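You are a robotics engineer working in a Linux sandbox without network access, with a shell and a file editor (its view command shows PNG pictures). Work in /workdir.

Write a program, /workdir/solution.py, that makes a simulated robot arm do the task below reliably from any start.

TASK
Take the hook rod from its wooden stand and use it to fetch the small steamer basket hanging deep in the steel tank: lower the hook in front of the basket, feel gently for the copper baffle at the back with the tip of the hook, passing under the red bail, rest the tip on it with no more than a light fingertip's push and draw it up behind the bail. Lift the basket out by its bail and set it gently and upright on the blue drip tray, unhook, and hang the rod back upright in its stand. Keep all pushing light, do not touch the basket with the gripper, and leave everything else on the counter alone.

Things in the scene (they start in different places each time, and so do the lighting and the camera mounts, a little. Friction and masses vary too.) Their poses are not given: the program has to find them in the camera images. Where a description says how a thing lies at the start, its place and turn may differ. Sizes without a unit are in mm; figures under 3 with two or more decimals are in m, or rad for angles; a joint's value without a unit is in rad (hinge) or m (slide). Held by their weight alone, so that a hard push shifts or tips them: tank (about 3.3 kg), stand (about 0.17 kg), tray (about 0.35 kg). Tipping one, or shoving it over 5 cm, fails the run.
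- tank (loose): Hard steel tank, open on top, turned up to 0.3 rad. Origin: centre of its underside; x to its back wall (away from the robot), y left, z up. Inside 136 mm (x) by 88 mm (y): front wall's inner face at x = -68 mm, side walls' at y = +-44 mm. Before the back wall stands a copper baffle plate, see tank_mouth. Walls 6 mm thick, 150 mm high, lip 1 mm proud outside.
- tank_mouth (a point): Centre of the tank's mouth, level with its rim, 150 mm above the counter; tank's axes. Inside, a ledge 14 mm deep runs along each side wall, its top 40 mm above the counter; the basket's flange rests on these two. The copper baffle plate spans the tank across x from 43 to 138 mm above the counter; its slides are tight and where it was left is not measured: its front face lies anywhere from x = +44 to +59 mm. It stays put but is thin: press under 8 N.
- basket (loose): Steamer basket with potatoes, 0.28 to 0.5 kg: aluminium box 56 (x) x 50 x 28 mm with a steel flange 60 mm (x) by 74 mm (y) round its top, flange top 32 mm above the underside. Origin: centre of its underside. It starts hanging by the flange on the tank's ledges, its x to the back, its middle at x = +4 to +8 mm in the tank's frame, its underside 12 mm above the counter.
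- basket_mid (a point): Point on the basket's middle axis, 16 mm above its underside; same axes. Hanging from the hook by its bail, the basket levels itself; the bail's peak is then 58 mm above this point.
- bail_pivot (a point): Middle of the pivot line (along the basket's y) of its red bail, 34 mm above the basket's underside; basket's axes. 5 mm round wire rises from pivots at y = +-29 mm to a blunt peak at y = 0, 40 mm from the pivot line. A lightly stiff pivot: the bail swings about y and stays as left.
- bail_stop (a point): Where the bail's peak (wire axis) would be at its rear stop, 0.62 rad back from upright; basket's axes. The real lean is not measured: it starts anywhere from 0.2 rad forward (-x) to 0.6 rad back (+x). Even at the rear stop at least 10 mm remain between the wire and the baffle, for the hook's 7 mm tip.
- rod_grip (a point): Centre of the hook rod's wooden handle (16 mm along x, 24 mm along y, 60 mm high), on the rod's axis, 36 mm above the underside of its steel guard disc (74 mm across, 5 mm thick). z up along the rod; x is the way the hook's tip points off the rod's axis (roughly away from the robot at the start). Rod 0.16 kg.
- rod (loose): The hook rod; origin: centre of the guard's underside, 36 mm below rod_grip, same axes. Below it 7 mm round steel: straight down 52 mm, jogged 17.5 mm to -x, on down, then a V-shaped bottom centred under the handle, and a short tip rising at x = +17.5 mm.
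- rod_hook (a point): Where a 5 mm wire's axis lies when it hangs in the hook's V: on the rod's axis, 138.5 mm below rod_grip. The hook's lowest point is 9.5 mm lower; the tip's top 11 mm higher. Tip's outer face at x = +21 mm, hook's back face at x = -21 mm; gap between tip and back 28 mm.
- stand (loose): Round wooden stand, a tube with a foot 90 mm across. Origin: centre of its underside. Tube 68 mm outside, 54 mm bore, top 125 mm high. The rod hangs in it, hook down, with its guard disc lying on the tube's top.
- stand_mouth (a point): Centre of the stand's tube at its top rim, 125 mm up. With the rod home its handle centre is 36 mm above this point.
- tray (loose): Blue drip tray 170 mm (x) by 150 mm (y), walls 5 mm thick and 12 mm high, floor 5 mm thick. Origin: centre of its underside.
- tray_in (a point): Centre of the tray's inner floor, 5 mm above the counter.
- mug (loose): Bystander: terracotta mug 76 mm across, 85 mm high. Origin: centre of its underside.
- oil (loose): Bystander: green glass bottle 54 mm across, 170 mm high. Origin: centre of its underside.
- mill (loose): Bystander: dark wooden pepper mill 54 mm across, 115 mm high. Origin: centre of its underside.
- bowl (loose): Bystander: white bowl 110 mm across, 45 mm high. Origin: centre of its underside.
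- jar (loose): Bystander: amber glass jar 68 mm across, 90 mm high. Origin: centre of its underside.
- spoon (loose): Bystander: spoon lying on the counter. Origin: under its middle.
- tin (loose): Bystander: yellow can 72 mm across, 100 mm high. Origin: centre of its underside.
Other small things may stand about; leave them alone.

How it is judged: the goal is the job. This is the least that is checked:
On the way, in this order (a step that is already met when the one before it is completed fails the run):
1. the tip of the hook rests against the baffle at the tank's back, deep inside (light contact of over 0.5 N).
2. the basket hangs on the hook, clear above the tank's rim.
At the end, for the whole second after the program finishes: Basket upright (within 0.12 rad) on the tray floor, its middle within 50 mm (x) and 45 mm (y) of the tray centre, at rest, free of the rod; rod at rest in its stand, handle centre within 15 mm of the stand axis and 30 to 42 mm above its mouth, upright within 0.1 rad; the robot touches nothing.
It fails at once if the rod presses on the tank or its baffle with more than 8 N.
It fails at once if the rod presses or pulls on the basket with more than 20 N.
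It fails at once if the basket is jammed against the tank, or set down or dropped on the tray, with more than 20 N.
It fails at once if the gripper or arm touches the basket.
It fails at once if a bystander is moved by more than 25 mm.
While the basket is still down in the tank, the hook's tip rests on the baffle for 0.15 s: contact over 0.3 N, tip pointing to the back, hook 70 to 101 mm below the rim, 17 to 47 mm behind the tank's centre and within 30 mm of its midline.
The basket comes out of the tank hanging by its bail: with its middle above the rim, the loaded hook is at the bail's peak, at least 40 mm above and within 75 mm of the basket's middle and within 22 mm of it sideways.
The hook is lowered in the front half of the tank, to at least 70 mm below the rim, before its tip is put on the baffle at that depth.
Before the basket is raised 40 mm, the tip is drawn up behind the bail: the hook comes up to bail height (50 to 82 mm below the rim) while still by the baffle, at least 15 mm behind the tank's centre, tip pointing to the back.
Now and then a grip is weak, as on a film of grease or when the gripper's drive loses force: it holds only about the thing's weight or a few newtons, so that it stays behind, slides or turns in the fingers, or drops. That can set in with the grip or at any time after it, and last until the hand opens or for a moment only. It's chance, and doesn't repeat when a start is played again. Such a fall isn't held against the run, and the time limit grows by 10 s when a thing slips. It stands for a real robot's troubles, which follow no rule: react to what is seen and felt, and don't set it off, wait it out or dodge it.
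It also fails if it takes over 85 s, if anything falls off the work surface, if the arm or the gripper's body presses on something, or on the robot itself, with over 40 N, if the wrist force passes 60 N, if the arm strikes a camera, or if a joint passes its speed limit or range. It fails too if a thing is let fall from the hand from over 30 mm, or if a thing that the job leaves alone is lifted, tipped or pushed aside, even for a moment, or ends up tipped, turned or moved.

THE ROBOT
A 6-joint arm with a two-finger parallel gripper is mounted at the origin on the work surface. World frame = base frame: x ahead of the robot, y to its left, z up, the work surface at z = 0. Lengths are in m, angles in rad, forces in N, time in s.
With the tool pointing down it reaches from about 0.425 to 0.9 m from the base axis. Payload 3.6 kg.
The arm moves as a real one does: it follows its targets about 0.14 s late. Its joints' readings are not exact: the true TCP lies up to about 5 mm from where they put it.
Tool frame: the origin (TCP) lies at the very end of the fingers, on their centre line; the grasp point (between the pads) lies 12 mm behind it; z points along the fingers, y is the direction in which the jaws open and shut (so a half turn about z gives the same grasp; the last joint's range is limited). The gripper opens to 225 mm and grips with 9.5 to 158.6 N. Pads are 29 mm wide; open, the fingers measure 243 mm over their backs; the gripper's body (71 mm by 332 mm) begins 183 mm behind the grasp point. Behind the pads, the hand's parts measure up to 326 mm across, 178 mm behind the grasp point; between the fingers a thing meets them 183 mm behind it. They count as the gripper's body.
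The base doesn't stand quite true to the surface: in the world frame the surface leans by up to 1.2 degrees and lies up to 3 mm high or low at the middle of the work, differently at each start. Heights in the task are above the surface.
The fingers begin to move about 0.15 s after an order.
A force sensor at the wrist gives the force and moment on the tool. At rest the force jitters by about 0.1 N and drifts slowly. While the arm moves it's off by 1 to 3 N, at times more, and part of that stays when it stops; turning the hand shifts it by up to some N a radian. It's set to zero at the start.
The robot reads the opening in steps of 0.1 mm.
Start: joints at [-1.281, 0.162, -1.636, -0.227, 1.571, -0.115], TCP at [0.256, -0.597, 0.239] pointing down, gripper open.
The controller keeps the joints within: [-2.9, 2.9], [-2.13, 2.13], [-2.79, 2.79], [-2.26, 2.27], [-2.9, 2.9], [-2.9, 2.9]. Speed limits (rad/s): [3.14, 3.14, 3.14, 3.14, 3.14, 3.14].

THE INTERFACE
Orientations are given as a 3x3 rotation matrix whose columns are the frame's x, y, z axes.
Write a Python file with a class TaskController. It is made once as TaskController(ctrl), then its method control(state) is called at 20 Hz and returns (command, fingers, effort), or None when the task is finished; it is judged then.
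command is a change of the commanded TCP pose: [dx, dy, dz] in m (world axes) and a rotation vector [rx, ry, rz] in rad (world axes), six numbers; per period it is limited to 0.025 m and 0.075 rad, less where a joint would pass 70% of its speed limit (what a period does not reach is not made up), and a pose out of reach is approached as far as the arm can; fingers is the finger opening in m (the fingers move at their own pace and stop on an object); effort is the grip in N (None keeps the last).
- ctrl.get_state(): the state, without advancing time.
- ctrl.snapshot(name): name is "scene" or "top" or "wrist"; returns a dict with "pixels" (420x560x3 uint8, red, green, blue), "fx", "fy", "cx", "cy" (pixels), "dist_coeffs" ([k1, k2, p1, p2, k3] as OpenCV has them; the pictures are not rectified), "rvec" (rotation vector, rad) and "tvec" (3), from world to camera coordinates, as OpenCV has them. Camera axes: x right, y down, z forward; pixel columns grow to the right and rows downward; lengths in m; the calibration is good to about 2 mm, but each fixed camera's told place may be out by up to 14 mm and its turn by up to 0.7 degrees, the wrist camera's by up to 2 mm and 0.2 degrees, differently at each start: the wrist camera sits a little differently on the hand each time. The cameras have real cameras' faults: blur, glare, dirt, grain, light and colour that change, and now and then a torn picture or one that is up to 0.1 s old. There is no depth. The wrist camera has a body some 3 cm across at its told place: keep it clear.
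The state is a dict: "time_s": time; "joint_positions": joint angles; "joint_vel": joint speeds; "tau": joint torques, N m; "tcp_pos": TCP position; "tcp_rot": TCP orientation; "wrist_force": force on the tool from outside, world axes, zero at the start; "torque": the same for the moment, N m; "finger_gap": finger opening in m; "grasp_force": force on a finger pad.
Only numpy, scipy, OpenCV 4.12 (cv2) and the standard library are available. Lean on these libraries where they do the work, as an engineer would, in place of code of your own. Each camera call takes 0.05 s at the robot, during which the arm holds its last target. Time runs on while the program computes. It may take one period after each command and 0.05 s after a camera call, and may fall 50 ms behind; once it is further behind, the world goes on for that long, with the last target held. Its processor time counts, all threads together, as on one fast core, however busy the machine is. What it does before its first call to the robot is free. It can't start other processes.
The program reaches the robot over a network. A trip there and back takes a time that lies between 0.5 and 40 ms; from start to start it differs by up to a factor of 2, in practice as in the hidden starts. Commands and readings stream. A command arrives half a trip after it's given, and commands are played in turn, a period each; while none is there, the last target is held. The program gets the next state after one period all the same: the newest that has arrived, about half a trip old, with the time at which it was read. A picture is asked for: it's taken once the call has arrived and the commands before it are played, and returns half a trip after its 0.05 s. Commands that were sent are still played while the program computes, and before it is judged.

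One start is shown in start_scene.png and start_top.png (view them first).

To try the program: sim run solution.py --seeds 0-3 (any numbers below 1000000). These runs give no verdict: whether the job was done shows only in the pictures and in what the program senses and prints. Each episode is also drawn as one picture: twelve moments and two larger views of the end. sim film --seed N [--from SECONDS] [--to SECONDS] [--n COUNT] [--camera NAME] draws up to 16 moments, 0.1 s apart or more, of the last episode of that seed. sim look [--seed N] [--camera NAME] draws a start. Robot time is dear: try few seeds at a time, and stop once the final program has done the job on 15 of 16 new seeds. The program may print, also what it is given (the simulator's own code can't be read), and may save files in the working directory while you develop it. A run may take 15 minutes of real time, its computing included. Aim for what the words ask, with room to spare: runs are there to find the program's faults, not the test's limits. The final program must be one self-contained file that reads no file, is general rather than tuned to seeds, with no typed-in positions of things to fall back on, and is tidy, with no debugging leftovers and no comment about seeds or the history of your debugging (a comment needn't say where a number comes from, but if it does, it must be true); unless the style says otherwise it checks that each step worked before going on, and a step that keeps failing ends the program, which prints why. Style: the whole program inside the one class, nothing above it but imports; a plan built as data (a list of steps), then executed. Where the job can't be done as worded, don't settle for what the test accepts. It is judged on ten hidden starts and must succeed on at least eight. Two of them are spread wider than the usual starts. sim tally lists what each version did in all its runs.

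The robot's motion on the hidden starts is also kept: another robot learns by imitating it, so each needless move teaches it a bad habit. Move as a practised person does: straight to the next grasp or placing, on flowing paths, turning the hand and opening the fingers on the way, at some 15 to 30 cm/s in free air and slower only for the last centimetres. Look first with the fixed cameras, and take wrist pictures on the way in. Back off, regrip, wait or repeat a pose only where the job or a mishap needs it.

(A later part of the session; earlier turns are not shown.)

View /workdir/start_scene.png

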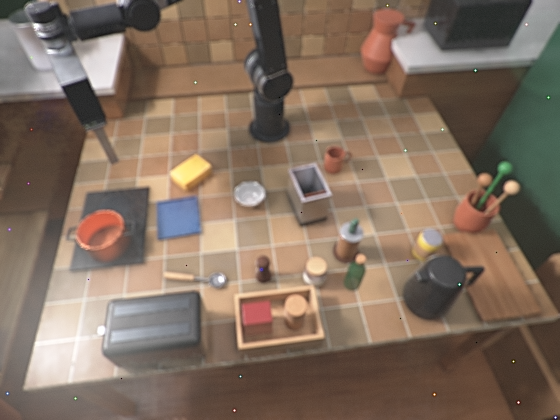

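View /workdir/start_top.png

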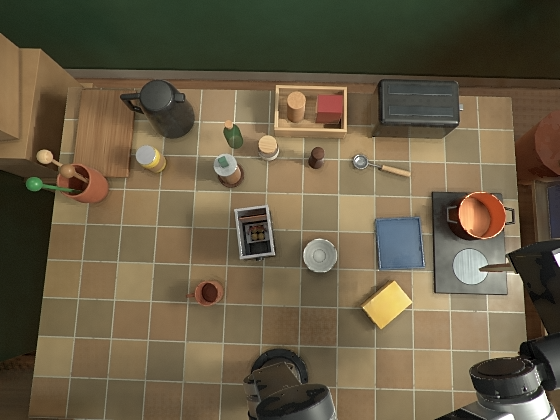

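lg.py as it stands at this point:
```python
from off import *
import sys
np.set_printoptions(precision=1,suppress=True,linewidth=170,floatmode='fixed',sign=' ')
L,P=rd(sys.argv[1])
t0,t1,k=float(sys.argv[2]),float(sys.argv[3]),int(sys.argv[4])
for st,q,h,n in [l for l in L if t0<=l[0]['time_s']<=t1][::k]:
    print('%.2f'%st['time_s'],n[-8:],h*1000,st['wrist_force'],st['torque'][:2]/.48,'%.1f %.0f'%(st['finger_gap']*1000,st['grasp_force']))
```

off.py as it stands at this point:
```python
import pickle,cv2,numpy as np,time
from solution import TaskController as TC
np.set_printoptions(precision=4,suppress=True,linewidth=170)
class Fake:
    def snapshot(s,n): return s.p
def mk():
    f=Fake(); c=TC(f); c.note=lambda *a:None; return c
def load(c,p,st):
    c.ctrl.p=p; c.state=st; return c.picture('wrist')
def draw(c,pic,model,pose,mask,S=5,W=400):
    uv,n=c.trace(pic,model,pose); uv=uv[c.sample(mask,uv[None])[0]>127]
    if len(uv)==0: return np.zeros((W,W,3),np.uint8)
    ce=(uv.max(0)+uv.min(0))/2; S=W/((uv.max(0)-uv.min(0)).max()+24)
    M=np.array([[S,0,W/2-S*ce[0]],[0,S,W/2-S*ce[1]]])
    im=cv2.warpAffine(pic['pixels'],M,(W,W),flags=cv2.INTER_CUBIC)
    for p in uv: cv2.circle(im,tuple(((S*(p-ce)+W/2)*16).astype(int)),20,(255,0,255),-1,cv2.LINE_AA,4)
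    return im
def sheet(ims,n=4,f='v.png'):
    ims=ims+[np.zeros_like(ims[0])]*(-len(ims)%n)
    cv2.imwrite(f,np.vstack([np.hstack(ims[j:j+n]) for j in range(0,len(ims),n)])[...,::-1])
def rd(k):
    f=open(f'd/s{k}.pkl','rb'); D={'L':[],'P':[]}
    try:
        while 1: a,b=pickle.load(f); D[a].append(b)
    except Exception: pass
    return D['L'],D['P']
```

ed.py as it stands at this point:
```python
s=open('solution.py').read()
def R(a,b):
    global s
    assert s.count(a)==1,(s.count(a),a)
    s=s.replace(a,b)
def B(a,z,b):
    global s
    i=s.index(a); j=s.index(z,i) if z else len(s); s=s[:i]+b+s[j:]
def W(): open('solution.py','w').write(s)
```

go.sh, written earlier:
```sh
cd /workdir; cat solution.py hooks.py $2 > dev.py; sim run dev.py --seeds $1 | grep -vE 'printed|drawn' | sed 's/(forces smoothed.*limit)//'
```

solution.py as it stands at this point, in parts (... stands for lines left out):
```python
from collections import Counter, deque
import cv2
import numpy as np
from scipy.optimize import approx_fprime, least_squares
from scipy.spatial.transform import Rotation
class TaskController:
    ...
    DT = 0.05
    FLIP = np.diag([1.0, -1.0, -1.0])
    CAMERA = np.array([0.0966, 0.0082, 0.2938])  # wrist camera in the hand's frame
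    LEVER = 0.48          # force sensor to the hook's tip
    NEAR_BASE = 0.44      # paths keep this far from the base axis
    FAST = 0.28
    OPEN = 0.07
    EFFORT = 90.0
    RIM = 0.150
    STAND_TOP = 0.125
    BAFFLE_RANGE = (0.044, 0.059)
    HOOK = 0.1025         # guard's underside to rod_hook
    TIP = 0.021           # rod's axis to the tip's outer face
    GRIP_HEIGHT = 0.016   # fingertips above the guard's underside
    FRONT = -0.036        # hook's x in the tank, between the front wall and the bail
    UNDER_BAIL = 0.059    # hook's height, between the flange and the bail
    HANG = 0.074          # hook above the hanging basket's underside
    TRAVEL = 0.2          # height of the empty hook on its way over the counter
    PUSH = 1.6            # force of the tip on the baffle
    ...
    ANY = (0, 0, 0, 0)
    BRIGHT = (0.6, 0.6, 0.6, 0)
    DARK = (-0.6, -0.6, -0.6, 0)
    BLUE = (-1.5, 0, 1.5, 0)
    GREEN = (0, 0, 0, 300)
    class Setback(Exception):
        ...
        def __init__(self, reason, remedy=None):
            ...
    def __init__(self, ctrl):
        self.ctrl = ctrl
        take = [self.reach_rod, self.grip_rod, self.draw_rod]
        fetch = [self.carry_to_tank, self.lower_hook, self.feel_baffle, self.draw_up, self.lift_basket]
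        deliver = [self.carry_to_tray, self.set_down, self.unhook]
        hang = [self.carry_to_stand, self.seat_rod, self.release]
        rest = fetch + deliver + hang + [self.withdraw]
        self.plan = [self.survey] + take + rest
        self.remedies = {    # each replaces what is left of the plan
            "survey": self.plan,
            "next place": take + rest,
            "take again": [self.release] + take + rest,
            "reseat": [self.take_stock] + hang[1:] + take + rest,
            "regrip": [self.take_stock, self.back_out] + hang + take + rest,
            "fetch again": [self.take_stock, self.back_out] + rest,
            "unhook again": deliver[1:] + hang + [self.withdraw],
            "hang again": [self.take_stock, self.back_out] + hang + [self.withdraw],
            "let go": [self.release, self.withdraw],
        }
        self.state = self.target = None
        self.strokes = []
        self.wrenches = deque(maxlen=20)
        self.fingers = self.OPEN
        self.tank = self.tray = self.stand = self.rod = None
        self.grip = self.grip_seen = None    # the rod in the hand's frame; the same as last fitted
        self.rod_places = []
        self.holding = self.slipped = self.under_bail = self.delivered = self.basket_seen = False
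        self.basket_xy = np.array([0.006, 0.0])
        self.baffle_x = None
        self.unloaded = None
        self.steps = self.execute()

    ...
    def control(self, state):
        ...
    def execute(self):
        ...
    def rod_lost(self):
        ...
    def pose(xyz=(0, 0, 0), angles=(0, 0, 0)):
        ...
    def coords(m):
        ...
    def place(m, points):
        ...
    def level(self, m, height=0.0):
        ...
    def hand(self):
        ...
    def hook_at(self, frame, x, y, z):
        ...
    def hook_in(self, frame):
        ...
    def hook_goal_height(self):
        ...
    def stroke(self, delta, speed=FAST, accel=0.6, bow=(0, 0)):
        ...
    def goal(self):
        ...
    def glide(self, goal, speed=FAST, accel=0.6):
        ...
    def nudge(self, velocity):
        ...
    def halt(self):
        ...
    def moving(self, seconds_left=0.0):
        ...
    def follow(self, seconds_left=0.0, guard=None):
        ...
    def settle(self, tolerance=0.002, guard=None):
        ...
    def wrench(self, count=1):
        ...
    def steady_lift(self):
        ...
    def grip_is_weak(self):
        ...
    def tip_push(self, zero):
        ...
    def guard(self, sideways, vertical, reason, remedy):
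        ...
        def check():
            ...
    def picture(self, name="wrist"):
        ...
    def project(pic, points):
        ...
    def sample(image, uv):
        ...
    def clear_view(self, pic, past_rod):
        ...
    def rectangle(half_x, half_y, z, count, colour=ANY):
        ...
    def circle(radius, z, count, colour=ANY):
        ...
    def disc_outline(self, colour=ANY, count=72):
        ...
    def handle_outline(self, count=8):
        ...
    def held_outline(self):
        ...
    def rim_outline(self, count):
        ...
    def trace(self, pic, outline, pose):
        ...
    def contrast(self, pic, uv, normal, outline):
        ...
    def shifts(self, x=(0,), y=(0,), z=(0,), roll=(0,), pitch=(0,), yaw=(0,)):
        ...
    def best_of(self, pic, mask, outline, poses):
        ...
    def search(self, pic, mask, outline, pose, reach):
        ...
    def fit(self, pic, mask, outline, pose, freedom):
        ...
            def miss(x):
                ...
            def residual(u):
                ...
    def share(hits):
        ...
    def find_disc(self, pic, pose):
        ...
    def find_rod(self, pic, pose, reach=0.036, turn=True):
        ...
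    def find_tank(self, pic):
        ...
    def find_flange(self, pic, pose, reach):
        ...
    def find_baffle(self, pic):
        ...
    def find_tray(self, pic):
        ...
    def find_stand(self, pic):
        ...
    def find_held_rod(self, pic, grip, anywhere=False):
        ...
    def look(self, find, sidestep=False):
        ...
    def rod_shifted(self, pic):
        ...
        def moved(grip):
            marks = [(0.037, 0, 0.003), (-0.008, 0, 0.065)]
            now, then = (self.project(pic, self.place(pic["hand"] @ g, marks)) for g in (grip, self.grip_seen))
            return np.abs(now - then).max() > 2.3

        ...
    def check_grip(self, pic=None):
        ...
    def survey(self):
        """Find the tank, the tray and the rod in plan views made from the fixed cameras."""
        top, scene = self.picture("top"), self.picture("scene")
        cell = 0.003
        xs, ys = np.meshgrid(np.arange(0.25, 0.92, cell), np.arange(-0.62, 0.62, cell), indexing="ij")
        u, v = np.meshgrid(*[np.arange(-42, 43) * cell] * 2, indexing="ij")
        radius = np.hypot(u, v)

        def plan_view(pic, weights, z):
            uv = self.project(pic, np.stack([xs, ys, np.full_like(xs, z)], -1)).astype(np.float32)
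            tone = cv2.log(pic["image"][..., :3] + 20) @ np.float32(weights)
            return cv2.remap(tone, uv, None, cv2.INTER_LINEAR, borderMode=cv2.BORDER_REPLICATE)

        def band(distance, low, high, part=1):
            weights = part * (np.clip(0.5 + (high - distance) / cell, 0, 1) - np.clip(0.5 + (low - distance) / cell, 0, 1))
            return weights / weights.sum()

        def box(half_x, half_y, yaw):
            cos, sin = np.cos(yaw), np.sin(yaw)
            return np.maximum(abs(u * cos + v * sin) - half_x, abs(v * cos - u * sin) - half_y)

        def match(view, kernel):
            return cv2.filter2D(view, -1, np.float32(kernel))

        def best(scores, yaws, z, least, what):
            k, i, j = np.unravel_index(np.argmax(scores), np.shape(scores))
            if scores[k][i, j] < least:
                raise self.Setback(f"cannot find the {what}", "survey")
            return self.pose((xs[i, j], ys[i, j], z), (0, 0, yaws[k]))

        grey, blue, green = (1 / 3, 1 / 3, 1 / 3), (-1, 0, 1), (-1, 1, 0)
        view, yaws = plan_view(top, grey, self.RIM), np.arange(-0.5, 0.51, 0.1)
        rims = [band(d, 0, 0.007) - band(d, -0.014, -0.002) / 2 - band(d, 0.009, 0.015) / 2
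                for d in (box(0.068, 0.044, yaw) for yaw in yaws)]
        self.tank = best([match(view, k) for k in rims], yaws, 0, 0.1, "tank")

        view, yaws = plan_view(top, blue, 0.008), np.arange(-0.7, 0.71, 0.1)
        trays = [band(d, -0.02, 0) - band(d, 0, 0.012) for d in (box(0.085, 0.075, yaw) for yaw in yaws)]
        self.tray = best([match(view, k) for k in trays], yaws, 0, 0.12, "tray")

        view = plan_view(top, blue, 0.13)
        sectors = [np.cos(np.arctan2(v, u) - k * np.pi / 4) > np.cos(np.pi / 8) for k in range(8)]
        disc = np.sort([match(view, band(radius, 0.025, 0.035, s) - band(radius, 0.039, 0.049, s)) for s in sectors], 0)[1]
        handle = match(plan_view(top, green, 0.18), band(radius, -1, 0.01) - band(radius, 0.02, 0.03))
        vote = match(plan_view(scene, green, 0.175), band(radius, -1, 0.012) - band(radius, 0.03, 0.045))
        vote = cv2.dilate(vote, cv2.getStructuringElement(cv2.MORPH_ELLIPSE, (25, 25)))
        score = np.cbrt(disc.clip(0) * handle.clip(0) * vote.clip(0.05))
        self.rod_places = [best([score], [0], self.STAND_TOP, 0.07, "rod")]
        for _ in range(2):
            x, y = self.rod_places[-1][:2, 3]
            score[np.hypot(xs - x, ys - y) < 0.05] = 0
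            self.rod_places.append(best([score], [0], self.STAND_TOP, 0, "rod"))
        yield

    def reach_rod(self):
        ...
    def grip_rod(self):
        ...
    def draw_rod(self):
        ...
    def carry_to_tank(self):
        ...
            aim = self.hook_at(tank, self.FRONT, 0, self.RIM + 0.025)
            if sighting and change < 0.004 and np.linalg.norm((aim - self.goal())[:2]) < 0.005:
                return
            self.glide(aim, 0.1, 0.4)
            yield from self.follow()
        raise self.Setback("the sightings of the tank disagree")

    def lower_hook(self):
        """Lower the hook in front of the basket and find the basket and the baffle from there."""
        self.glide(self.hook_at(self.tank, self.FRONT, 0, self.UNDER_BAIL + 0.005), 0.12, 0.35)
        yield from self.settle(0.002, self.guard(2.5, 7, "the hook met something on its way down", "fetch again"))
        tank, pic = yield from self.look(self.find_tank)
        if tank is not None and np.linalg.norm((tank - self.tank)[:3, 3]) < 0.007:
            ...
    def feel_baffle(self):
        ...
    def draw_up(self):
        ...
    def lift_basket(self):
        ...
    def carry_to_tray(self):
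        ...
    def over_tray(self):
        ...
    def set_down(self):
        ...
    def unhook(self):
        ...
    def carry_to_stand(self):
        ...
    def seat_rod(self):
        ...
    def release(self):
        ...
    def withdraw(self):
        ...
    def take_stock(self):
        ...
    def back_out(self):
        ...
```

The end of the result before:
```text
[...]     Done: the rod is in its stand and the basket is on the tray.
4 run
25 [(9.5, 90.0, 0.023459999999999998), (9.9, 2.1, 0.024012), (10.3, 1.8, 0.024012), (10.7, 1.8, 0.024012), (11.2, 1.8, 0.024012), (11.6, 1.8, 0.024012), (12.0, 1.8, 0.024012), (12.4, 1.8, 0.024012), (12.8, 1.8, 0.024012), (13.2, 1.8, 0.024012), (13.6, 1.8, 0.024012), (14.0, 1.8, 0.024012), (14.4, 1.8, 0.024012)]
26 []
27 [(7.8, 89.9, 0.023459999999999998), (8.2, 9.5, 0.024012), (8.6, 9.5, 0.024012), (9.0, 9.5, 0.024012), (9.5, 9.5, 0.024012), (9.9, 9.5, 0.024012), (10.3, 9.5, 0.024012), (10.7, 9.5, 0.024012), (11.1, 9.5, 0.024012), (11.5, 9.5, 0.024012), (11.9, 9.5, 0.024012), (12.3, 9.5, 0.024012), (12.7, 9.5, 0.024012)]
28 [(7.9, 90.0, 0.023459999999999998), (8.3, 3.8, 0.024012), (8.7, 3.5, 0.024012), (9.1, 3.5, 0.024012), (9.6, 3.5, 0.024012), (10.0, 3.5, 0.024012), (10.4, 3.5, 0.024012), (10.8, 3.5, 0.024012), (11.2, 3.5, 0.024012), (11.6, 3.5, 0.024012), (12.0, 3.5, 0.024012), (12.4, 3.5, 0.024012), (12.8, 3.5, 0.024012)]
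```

```bash
cd /workdir; echo "[('lift_basket',0.1,None,.02396,True),('carry_to_tank',.4,.2,.0241,True),('carry_to_tray',0.5,.2,.02398,True),('carry_to_stand',.6,.25,.0241,True)]" > cases.txt; bash go.sh 32-35 inj.py; python3 lg.py 25 23.5 29.5 4
```

```text
seed 32: ran (14.27 s, 0.26 s of it while the program computed)
  peaks : {'wrist_N': 5.11, 'joint_speed': 0.2}
    log 29
    ('carry_to_tank', 0.4, 0.2, 0.0241, True)
    6.8 s, draw_rod: the grip is weak or the rod has slipped
    12.9 s, carry_to_tank: the rod has fallen away from its stand, where it cannot be picked up safely
    Stopping: the job is not finished.
seed 33: ran (37.32 s, 0.55 s of it while the program computed)
  peaks : {'wrist_N': 9.64, 'joint_speed': 0.2}
    log 30
    ('carry_to_tray', 0.5, 0.2, 0.02398, True)
    touch [38.4 -2.8 64. ] exp 36.5 bxy [ 5.1 -2.5] G [ -0.4  -0.3 -16.3] push max 2.2 1.0 1.5 1.8 1.9 2.0 1.6 1.3 0.9 0.4 -0.1 0.6
       shifted carry_to_tray [ 0.0003 -0.0002 -0.0281  0.     -0.0228 -0.    ]
    survey 0.7 re_rod 3.6 gr_rod 4.3 dr_rod 5.6 catank 8.0 lohook 9.5 feffle 14.2 drw_up 15.0 lisket 18.1 catray 20.1 sedown 23.1 unhook 25.2 catand 30.3 se_rod 34.6 reease 34.9 widraw 35.9 pics 15 gmin 90
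    Done: the rod is in its stand and the basket is on the tray.
seed 34: ran (28.27 s, 0.34 s of it while the program computed)
  peaks : {'wrist_N': 7.07, 'joint_speed': 0.28}
    log 31
    ('carry_to_stand', 0.6, 0.25, 0.0241, True)
    touch [34.2  1.6 64. ] exp 33.0 bxy [5.4 1.6] G [ -0.1   0.1 -16.5] push max 1.9 0.8 1.3 1.5 1.7 1.9 1.7 1.4 1.1 0.7 0.2 0.8
    26.9 s, carry_to_stand: the rod has fallen away from its stand, where it cannot be picked up safely
    Stopping: the job is not finished.
seed 35: ran (56.09 s, 0.2 s of it while the program computed)
  peaks : {'wrist_N': 7.26, 'joint_speed': 0.3}
    log 32
    ('lift_basket', 0.1, None, 0.02396, True)
    touch [35.7 -0.9 63.8] exp 35.3 bxy [ 6.3 -0.8] G [ -0.1  -0.4 -16.6] push max 2.3 0.9 1.4 1.7 1.8 2.0 1.8 1.4 1.0 0.6 -0.1 0.6
       shifted lift_basket [ 0.0029 -0.0004 -0.0376 -0.0001 -0.104   0.0001]
    17.7 s, lift_basket: the grip is weak or the rod has slipped
    touch [35.2 -2.9 63.4] exp 35.5 bxy [ 8.  -2.7] G [ -0.1  -0.3 -16.6] push max 2.6 0.9 1.6 1.9 2.1 2.3 2.0 1.6 1.0 0.3 0.1 0.0
    survey 0.4 re_rod 5.4 gr_rod 6.1 dr_rod 7.4 catank 9.3 lohook 11.0 feffle 15.2 drw_up 16.0 tatock 17.7 ba_out 21.8 catand 24.3 se_rod 27.9 reease 28.3 re_rod 28.9 gr_rod 29.6 dr_rod 30.9 catank 32.9 lohook 34.4 feffle 38.4 drw_up 39.2 lisket 42.2 catray 43.8 sedown 46.5 unhook 48.3 catand 50.9 se_rod 53.2 reease 53.6 widraw 54.7 pics 25 gmin 90
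    Done: the rod is in its stand and the basket is on the tray.
4 run
23.54 to_stand [  0.8  -3.5 202.6] [-0.1 -0.3 -0.7] [ 1.0  1.6] 24.0 90
23.74 to_stand [   1.7    0.7  195.1] [ 0.2 -0.3  1.1] [ 0.8  1.4] 24.0 90
23.94 to_stand [   0.7    0.2  175.5] [-0.8 -0.6 -3.2] [ 0.8  1.8] 24.0 90
24.23 seat_rod [  0.4  -0.1 165.9] [-0.9 -1.0 -1.8] [ 0.8  1.8] 24.0 90
24.60 seat_rod [  0.4  -0.2 165.6] [-0.8 -0.9 -1.7] [ 0.8  1.8] 24.0 90
24.80 seat_rod [  0.3  -0.2 165.6] [-0.8 -0.9 -1.6] [ 0.8  1.7] 24.0 90
25.00 seat_rod [  0.4  -0.0 164.6] [-0.5 -1.1 -1.0] [ 0.8  1.7] 24.0 90
25.20 seat_rod [  0.5  -0.1 154.7] [-0.4 -1.0 -0.6] [ 0.8  1.7] 24.0 90
25.40 seat_rod [  0.4  -0.1 132.2] [-1.2  0.1 -1.3] [ 0.8  1.7] 24.0 90
25.60 seat_rod [  0.2  -0.3 103.5] [-0.5 -1.0 -1.6] [ 0.8  1.7] 24.0 90
25.80 seat_rod [ 0.2 -0.4 74.5] [-1.1 -1.9 -1.9] [ 0.8  1.7] 24.0 90
26.00 seat_rod [-0.1 -0.6 48.1] [-1.1 -2.1 -2.6] [ 0.8  1.8] 24.0 90
26.20 seat_rod [-0.0 -0.5 33.3] [-0.8 -0.6 -2.5] [ 0.8  1.8] 24.0 90
26.40 seat_rod [ 0.3 -0.2 30.3] [-0.7 -1.1 -1.7] [ 0.8  1.8] 24.0 90
26.60 seat_rod [ 0.4 -0.1 29.6] [-0.6 -0.7 -1.4] [ 0.8  1.7] 24.0 90
26.80 seat_rod [ 0.4 -0.2 28.5] [-0.6 -1.0 -1.4] [ 0.9  1.7] 24.0 90
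27.00 seat_rod [ 0.3 -0.2 27.5] [-0.8 -0.9 -1.6] [ 0.8  1.7] 24.0 90
27.20 seat_rod [ 0.3 -0.2 26.5] [-0.8 -0.9 -1.6] [ 0.8  1.7] 24.0 90
27.40 seat_rod [ 0.3 -0.2 25.4] [-0.8 -0.9 -1.6] [ 0.8  1.7] 24.0 90
27.60 seat_rod [ 0.3 -0.2 24.5] [-0.8 -1.1 -1.5] [ 0.8  1.7] 24.0 90
27.80 seat_rod [ 0.3 -0.2 23.4] [-0.8 -0.9 -1.6] [ 0.8  1.7] 24.0 90
28.00 seat_rod [ 0.3 -0.2 22.4] [-0.7 -1.0 -1.5] [ 0.8  1.7] 24.0 90
28.20 seat_rod [ 0.3 -0.2 21.4] [-0.8 -0.8 -1.5] [ 0.8  1.7] 24.0 90
28.40 seat_rod [ 0.3 -0.2 20.5] [-0.7 -0.8 -1.4] [ 0.8  1.7] 24.0 90
28.60 seat_rod [ 0.3 -0.3 19.4] [-0.7 -0.8 -1.6] [ 0.8  1.8] 24.0 90
28.80 seat_rod [ 0.3 -0.2 18.4] [-0.7 -1.0 -1.7] [ 0.8  1.7] 24.0 90
29.00 seat_rod [ 0.4 -0.2 17.6] [-0.9 -0.9 -0.9] [ 0.8  1.7] 24.0 90
29.20 release [  0.9   0.1  17.3] [-1.0 -0.5  3.5] [ 0.7  1.2] 24.0 2
29.40 release [ 0.5 -0.3 16.4] [-0.4 -0.9  1.9] [ 0.7  1.1] 34.4 1
```

```bash
cd /workdir; cat > m.py <<'E'
from off import *
import sys,collections
c=mk(); S=collections.defaultdict(list); f=c.fit
def spy(*a):
    r=f(*a); c.sh.append(round(float(c.share(r[1])),2)); return r
c.fit=spy
for k in range(int(sys.argv[1]),int(sys.argv[2])+1):
    L,P=rd(k); prev=None
    for i,p in enumerate(P):
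        if p['name']!='wrist' or (17<=k<=24 and i>=len(P)-3): continue
        pic=load(c,p['pic'],p['state']); vars(c).update(p['attrs']); st=p['step']
        def rec(n,fn):
            c.sh=[]; r=fn()
            for j,x in enumerate(c.sh): S[n+str(j)].append((x,k,r is None))
        nxt=[q for q in P[i:] if 'rod' in q['attrs']][0]['attrs']['rod']
        if st in('reach_rod','withdraw'): rec('rod',lambda:c.find_rod(pic,nxt))
        if st in('carry_to_tank','lower_hook'): rec('tank',lambda:c.find_tank(pic))
        if st=='lower_hook': rec('flange',lambda:c.find_flange(pic,c.tank@c.pose((.006,0,.012)),.006)); S['baffle'].append((c.find_baffle(pic) or 0,k,0))
        if st=='carry_to_tray': rec('tray',lambda:c.find_tray(pic))
        if st=='unhook': rec('ontray',lambda:c.find_flange(pic,c.over_tray()@c.pose((0,0,.005)),.018))
        if st=='carry_to_stand': rec('stand',lambda:c.find_stand(pic))
        if 'grip_seen' in p['attrs'] and st not in('withdraw','reach_rod','grip_rod') and not 25<=k<=32:
            rec('held',lambda:c.find_held_rod(pic,c.grip_seen)); r=c.find_held_rod(pic,c.grip_seen); m=[(0.037, 0, 0.003), (-0.008, 0, 0.065)]
            if r is not None: S['px'].append((-round(abs(c.project(pic,c.place(pic['hand']@r,m))-c.project(pic,c.place(pic['hand']@c.grip_seen,m))).max(),2),k,st))
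for n,v in S.items(): print(n,len(v),[(float(a),b,d) for a,b,d in sorted(v)[:6]])
E
python3 m.py 1 32
cat > probe3.py <<'E'
import numpy as np, pickle, os
class TaskController:
    def __init__(s, ctrl): s.c=ctrl
    def control(s, st):
        out={n:s.c.snapshot(n) for n in ("top","scene")}; out['st']=st
        pickle.dump(out,open(f'/workdir/d/q{os.urandom(4).hex()}.pkl','wb'))
E
sim run probe3.py --seeds 100-139 | tail -1
cat > sv.py <<'E'
from off import *
import glob,solution,re
src=open('solution.py').read().replace("            if scores[k][i, j] < least:","            m=np.max(scores,0); LOG.append((round(float(m[i,j]),2),round(float(m[np.hypot(xs-xs[i,j],ys-ys[i,j])>.07].max()),2)))\n            if scores[k][i, j] < least:")
LOG=[]; exec(src); ims=[]; rows=[]
for fn in sorted(glob.glob('d/q*.pkl')):
    d=pickle.load(open(fn,'rb'))
    class F:
        def snapshot(s,n): return d[n]
    c=TaskController(F()); c.state=d['st']; LOG.clear(); list(c.survey()); r=c.rod_places[0]
    rows.append(np.r_[np.ravel(LOG[:3]),c.coords(c.tank)[[0,1,5]],c.coords(c.tray)[[0,1,5]],r[:2,3]])
    pic=c.picture('top'); im=d['top']['pixels'].copy()
    for o,m in((c.rectangle(.075,.051,.15,3),c.tank),(c.rectangle(.085,.075,.01,3),c.tray),(c.circle(.04,.005,8),r)):
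        for u in c.project(pic,c.place(m,o[:,:3])): cv2.circle(im,tuple(u.round().astype(int)),2,(255,0,255),-1)
    ims.append(im[130:320,100:460])
rows=np.array(rows); np.set_printoptions(precision=2); print(rows.min(0),rows.max(0),sep='\n'); print(np.sort(rows[:,0:6:2]/rows[:,1:6:2],0)[:4]); sheet(ims,5)
E
python3 sv.py
```

View /workdir/v.png

```text
rod0 102 [(0.7, 28, False), (0.94, 2, False), (0.94, 17, False), (0.96, 28, False), (0.97, 16, False), (0.97, 21, False)]
rod1 102 [(0.69, 26, False), (0.75, 5, False), (0.75, 6, False), (0.75, 8, False), (0.75, 14, False), (0.75, 21, False)]
held0 162 [(0.81, 14, False), (0.82, 10, False), (0.82, 10, False), (0.82, 17, False), (0.84, 10, False), (0.85, 15, False)]
px 162 [(-3.24, 13, 'carry_to_tank'), (-2.04, 2, 'lift_basket'), (-2.03, 2, 'lower_hook'), (-1.93, 2, 'unhook'), (-1.84, 2, 'carry_to_tray'), (-1.83, 2, 'draw_rod')]
tank0 100 [(0.73, 21, False), (0.79, 20, False), (0.84, 32, False), (0.86, 14, False), (0.89, 16, False), (0.89, 26, False)]
flange0 32 [(0.92, 4, False), (0.94, 22, False), (0.94, 32, False), (0.95, 31, False), (0.98, 3, False), (0.98, 9, False)]
baffle 32 [(0.044250000000000005, 9, 0), (0.044500000000000005, 4, 0), (0.044500000000000005, 22, 0), (0.045000000000000005, 23, 0), (0.045250000000000005, 11, 0), (0.045500000000000006, 12, 0)]
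tray0 26 [(0.76, 7, False), (0.88, 5, False), (0.89, 14, False), (0.97, 12, False), (1.0, 1, False), (1.0, 2, False)]
ontray0 24 [(0.98, 16, False), (1.0, 1, False), (1.0, 2, False), (1.0, 3, False), (1.0, 4, False), (1.0, 5, False)]
stand0 28 [(0.69, 25, False), (0.69, 25, False), (0.7, 25, False), (0.85, 27, False), (0.88, 25, False), (0.93, 27, False)]
40 run
[ 0.32  0.16  0.31  0.12  0.13  0.09  0.42 -0.16 -0.3   0.4  -0.37 -0.3   0.39 -0.4 ]
[0.74 0.43 0.53 0.2  0.27 0.22 0.67 0.12 0.3  0.65 0.4  0.3  0.67 0.42]
[[1.35 1.83 1.05]
 [1.46 2.38 1.13]
 [1.49 2.41 1.13]
 [1.5  2.41 1.15]]
```

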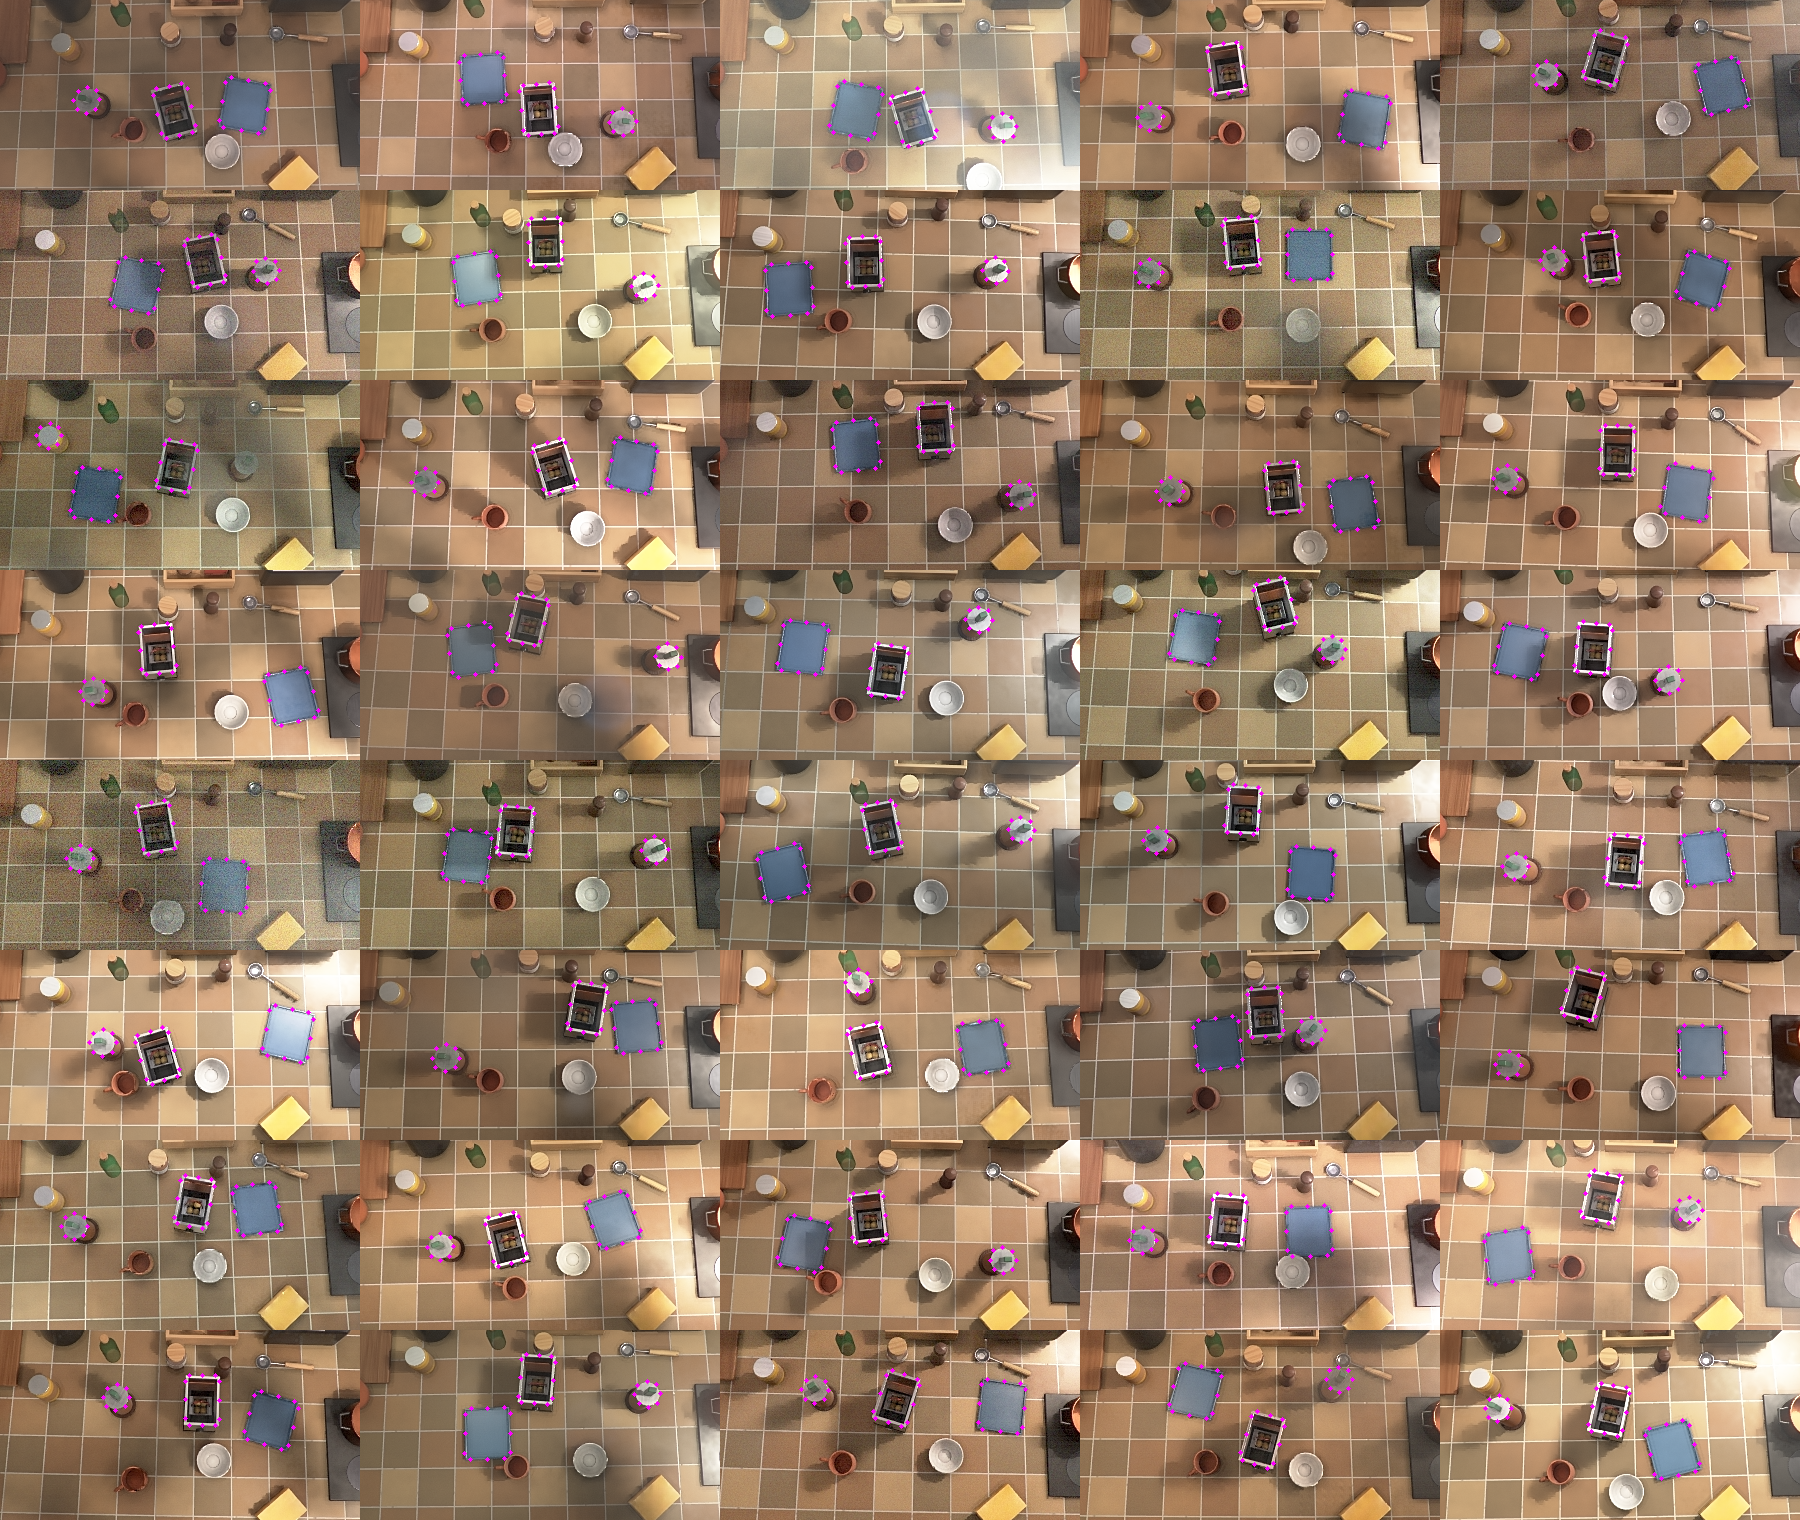

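```bash
cd /workdir; python3 - <<'E'
from ed import *
R('''        handle = match(plan_view(top, green, 0.18), band(radius, -1, 0.01) - band(radius, 0.02, 0.03))
        vote = match(plan_view(scene, green, 0.175), band(radius, -1, 0.012) - band(radius, 0.03, 0.045))
''','''        spot = band(radius, -1, 0.01) - band(radius, 0.02, 0.03)
        handle = np.minimum(match(plan_view(top, green, 0.18), spot), match(plan_view(top, (-1, 2, -1), 0.18), spot))
        vote = match(plan_view(scene, green, 0.175), band(radius, -1, 0.012) - band(radius, 0.03, 0.045))
''')
R("return np.abs(now - then).max() > 2.3","return (np.abs(now - then)[:, 1] > (4.0, 2.2)).any()")
W()
E
sed -i 's/sorted(glob.glob(.d\/q\*.pkl.))/sorted(glob.glob("d\/q*.pkl"),key=__import__("os").path.getmtime)/' sv.py; echo "print([(100+i,r[6:].round(2)) for i,r in enumerate(rows) if np.hypot(r[6]-.036,r[7])<.42 or np.hypot(*r[12:14])<.46 or np.hypot(r[9]-.04,r[10])<.44])" >> sv.py; python3 sv.py; sed -i 's/c.grip_seen,m))).max(),2)/c.grip_seen,m)))[1,1],2)/' m.py; python3 m.py 1 24 | grep px
```

View /workdir/v.png

```text
[ 0.32  0.16  0.31  0.12  0.1   0.07  0.42 -0.16 -0.3   0.4  -0.37 -0.3   0.39 -0.4 ]
[0.74 0.43 0.53 0.2  0.27 0.2  0.67 0.12 0.3  0.65 0.4  0.3  0.67 0.37]
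[[1.35 1.83 1.11]
 [1.46 2.38 1.13]
 [1.49 2.41 1.15]
 [1.5  2.41 1.21]]
[(113, array([ 0.45,  0.02,  0.1 ,  0.56,  0.21,  0.1 ,  0.41, -0.23])), (117, array([ 0.42, -0.01,  0.3 ,  0.46,  0.18, -0.2 ,  0.39, -0.27])), (119, array([ 0.55,  0.03, -0.2 ,  0.44, -0.17,  0.2 ,  0.56,  0.37])), (126, array([ 0.44,  0.06,  0.3 ,  0.53, -0.37, -0.2 ,  0.48,  0.22])), (133, array([ 0.57,  0.04,  0.2 ,  0.4 , -0.18, -0.1 ,  0.48,  0.27])), (137, array([ 0.54,  0.09, -0.1 ,  0.55,  0.34, -0.2 ,  0.44, -0.14]))]
px 162 [(-2.04, 2, 'lift_basket'), (-2.03, 2, 'lower_hook'), (-1.93, 2, 'unhook'), (-1.84, 2, 'carry_to_tray'), (-1.83, 2, 'draw_rod'), (-1.62, 2, 'carry_to_tank')]
```

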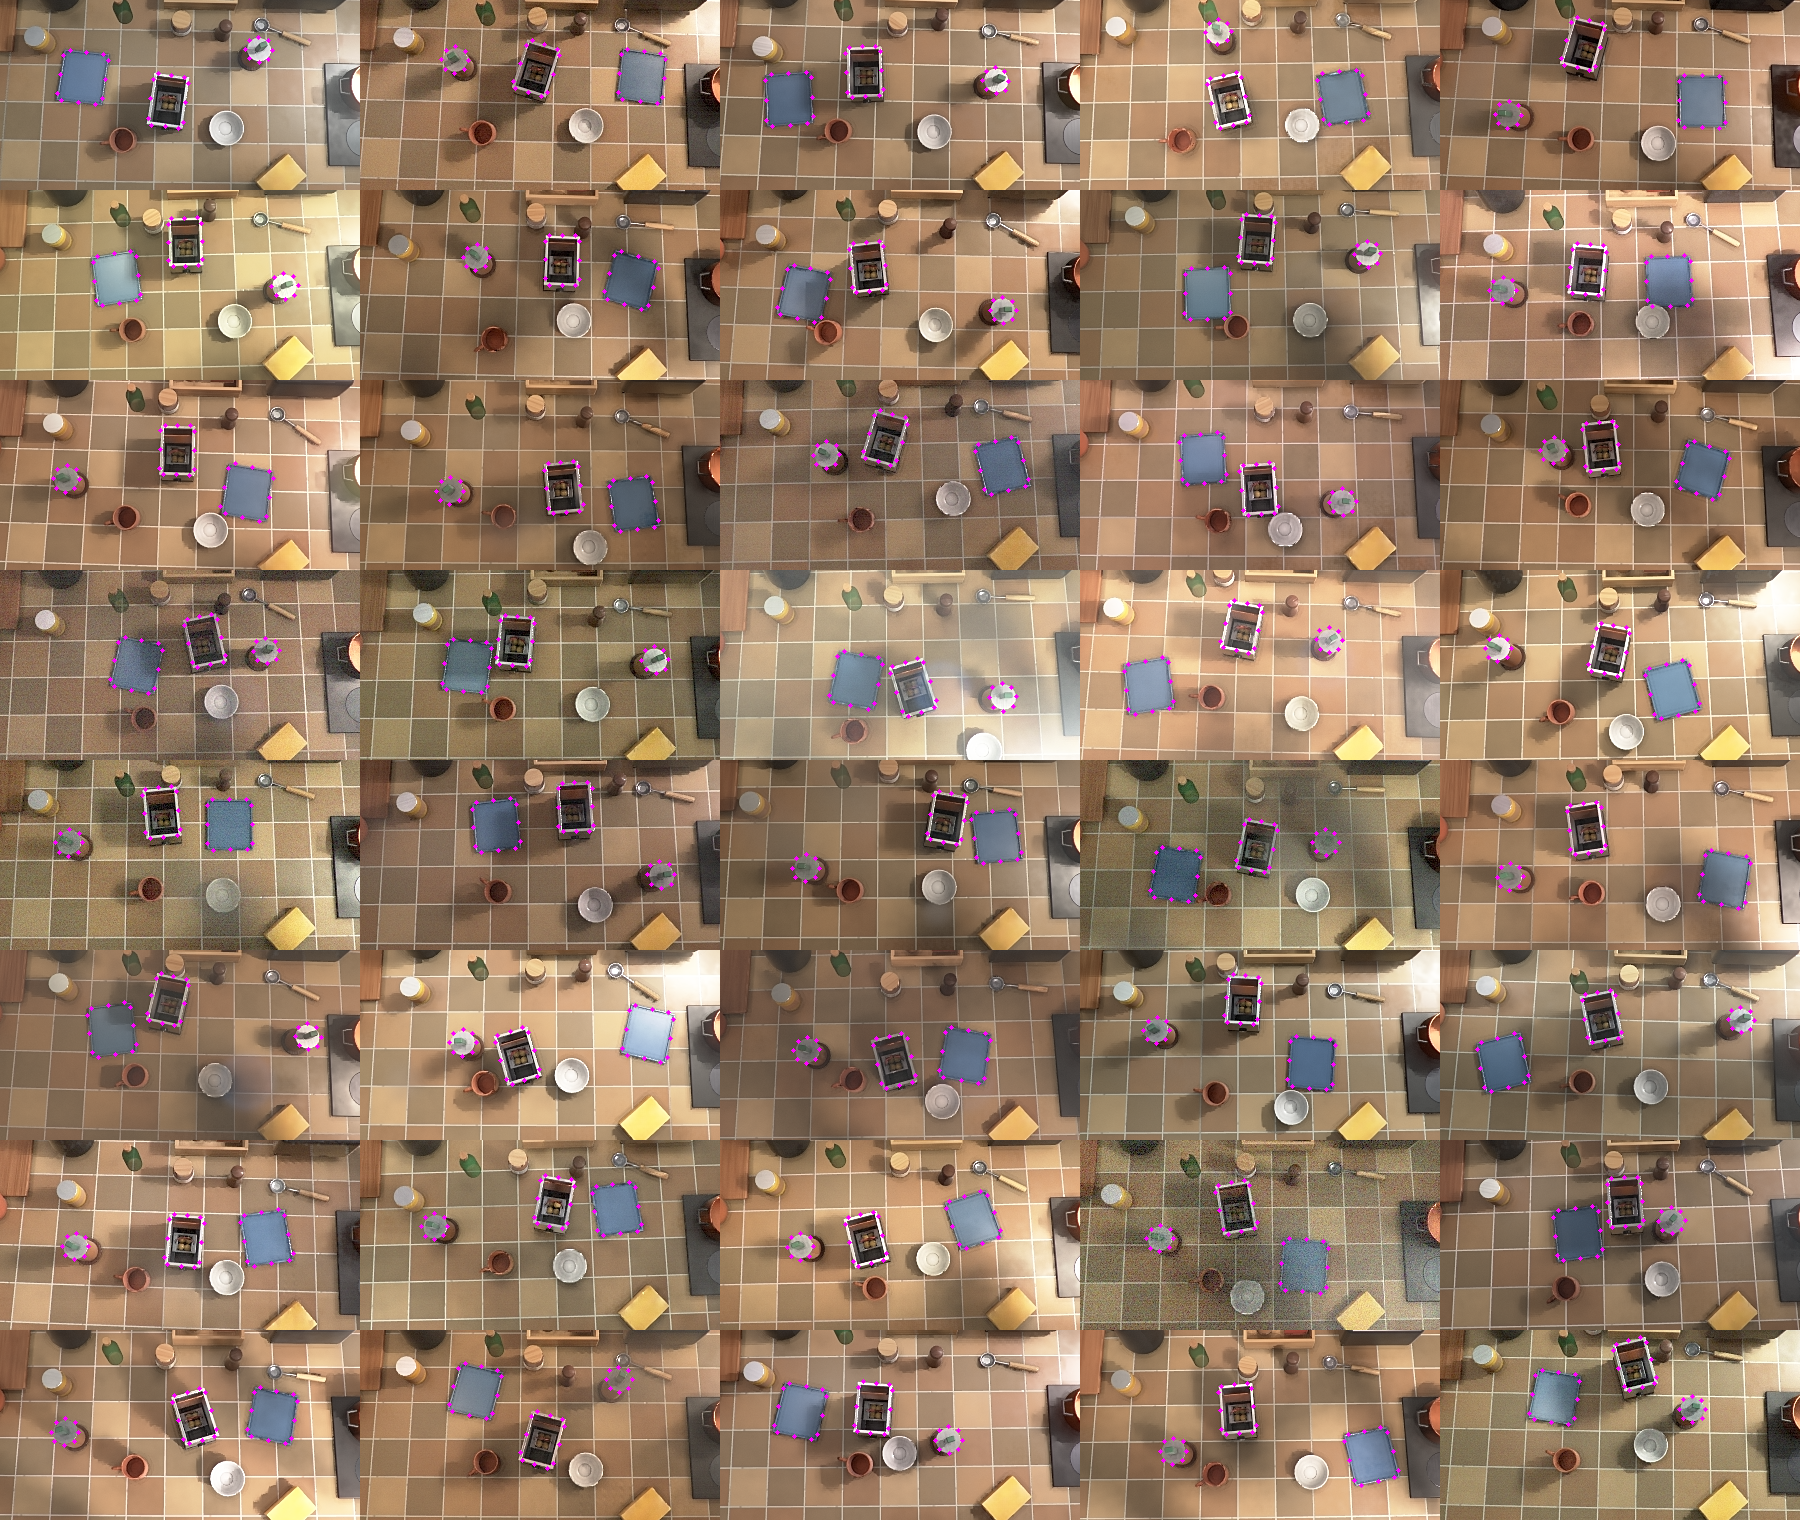

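```bash
cd /workdir; python3 - <<'E'
from ed import *
R("(4.0, 2.2)","(4.0, 2.5)")
R('self.STAND_TOP, 0.07, "rod")','self.STAND_TOP, 0.04, "rod")')
R("np.arange(0.25, 0.92, cell), np.arange(-0.62, 0.62, cell)","np.arange(0.25, 0.84, cell), np.arange(-0.55, 0.55, cell)")
W()
E
python3 sv.py | head -7; bash go.sh 116-119 | grep -v survey;  bash go.sh 126-127| grep -v survey; bash go.sh 133-134| grep -v survey; python3 - <<'E'
from off import *
for k in range(33,41):
    L,P=rd(k); r=np.array([np.hypot(*l[0]['tcp_pos'][:2]) for l in L]); q=np.array([l[0]['joint_positions'] for l in L]); print(k,r.min().round(3),q.min(0).round(2),q.max(0).round(2),len(P))
E
```

```text
[ 0.32  0.17  0.31  0.12  0.1   0.06  0.42 -0.16 -0.3   0.4  -0.37 -0.3   0.39 -0.4 ]
[0.75 0.51 0.53 0.2  0.28 0.14 0.67 0.12 0.3  0.65 0.4  0.3  0.67 0.37]
[[1.14 1.83 1.11]
 [1.24 2.35 1.21]
 [1.46 2.41 1.36]
 [1.65 2.43 1.54]]
[(113, array([ 0.45,  0.02,  0.1 ,  0.56,  0.22,  0.1 ,  0.41, -0.23])), (117, array([ 0.42, -0.01,  0.3 ,  0.46,  0.18, -0.2 ,  0.39, -0.27])), (119, array([ 0.55,  0.03, -0.2 ,  0.44, -0.17,  0.2 ,  0.56,  0.37])), (126, array([ 0.44,  0.06,  0.3 ,  0.53, -0.37, -0.2 ,  0.48,  0.22])), (133, array([ 0.57,  0.04,  0.2 ,  0.4 , -0.18, -0.1 ,  0.48,  0.27])), (137, array([ 0.54,  0.09, -0.1 ,  0.55,  0.34, -0.2 ,  0.44, -0.14]))]
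seed 116: ran (30.62 s, 0.12 s of it while the program computed)
  peaks : {'wrist_N': 8.85, 'joint_speed': 0.2}
    log 36
    touch [28.5 -2.6 64. ] exp 27.8 bxy [ 8.  -2.2] G [ -0.1   0.7 -16.5] push max 2.1 0.7 1.2 1.5 1.7 1.8 1.8 1.5 1.2 0.8 0.5 0.8
    Done: the rod is in its stand and the basket is on the tray.
seed 117: ran (30.92 s, 0.08 s of it while the program computed)
  peaks : {'wrist_N': 7.23, 'joint_speed': 0.25}
    log 35
    touch [35.1  2.4 63.2] exp 35.8 bxy [8. 3.] G [ -0.1  -0.6 -16.7] push max 2.4 1.0 1.4 1.8 1.9 2.1 1.7 1.4 0.8 0.2 -0.1 -0.1 0.8
    Done: the rod is in its stand and the basket is on the tray.
seed 118: ran (32.07 s, 0.1 s of it while the program computed)
  peaks : {'wrist_N': 7.51, 'joint_speed': 0.4}
    log 34
    touch [26.   0.5 64.1] exp 24.5 bxy [8.  1.1] G [  0.3   0.5 -15.8] push max 2.0 0.8 1.3 1.7 1.8 1.9 1.8 1.5 1.2 0.9 0.5 0.4
    Done: the rod is in its stand and the basket is on the tray.
seed 119: ran (34.23 s, 0.13 s of it while the program computed)
  peaks : {'wrist_N': 6.67, 'joint_speed': 0.23}
    log 33
    touch [37.2  1.  64. ] exp 36.3 bxy [7.6 1.1] G [ -0.   -0.7 -15.8] push max 2.5 1.0 1.6 2.0 2.1 2.3 1.9 1.5 0.8 0.2 -0.1 -0.1
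    Done: the rod is in its stand and the basket is on the tray.
4 run
seed 126: ran (33.42 s, 0.11 s of it while the program computed)
  peaks : {'wrist_N': 8.98, 'joint_speed': 0.3}
    log 38
    touch [23.5 -3.  63.8] exp 23.0 bxy [ 6.7 -2.9] G [ -0.3  -0.3 -16.7] push max 3.0 0.9 1.7 2.3 2.6 2.9 2.5 2.0 1.3 0.4 0.0 0.7
    Done: the rod is in its stand and the basket is on the tray.
seed 127: ran (32.59 s, 0.22 s of it while the program computed)
  peaks : {'wrist_N': 6.53, 'joint_speed': 0.32}
    log 37
    touch [29.   1.1 63.6] exp 28.8 bxy [8. 1.] G [ -0.6   0.7 -16.6] push max 2.0 0.8 1.3 1.6 1.7 1.9 1.8 1.5 1.2 0.7 0.5 1.1
    Done: the rod is in its stand and the basket is on the tray.
2 run
seed 133: ran (30.97 s, 0.06 s of it while the program computed)
  peaks : {'wrist_N': 7.46, 'joint_speed': 0.45}
    log 39
    touch [28.  -1.8 64.1] exp 26.8 bxy [ 8.  -1.5] G [  0.3  -0.3 -16.2] push max 2.2 1.0 1.5 1.9 2.0 2.1 1.7 1.3 0.8 0.2 -0.1 -0.0
    Done: the rod is in its stand and the basket is on the tray.
seed 134: ran (33.17 s, 0.11 s of it while the program computed)
  peaks : {'wrist_N': 7.34, 'joint_speed': 0.28}
    log 40
    touch [37.1  2.  64. ] exp 36.0 bxy [5.1 2.3] G [ -0.2   1.1 -16.7] push max 2.3 0.7 1.3 1.7 1.9 2.0 1.7 1.3 0.8 0.2 -0.0 -0.0
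    Done: the rod is in its stand and the basket is on the tray.
2 run
33 0.43 [-1.28 -0.38 -2.26 -0.5   1.57 -0.37] [ 0.47  0.27 -1.39  0.24  1.57  0.77] 16
34 0.483 [-1.28 -0.26 -2.06 -0.55  1.57 -1.07] [ 0.6   0.18 -1.3   0.21  1.57  0.78] 14
35 0.501 [-1.28 -0.22 -2.03 -0.55  1.57 -1.02] [ 0.34  0.2  -1.34  0.21  1.57  0.43] 14
36 0.398 [-1.28 -0.47 -2.3  -0.55  1.57 -0.75] [ 0.18  0.16 -1.53  0.28  1.57 -0.09] 15
37 0.416 [-1.28 -0.42 -2.28 -0.57  1.57 -0.85] [ 0.41  0.16 -1.5   0.24  1.57  0.62] 14
38 0.406 [-1.28 -0.45 -2.28 -0.57  1.57 -1.07] [ 0.3   0.19 -1.2   0.26  1.57  0.29] 15
39 0.5 [-1.28 -0.21 -2.13 -0.56  1.57 -1.25] [ 0.14  0.16 -1.34  0.21  1.57  0.1 ] 15
40 0.399 [-1.28 -0.46 -2.31 -0.55  1.57 -0.8 ] [ 0.39  0.16 -1.38  0.27  1.57  0.52] 14
```

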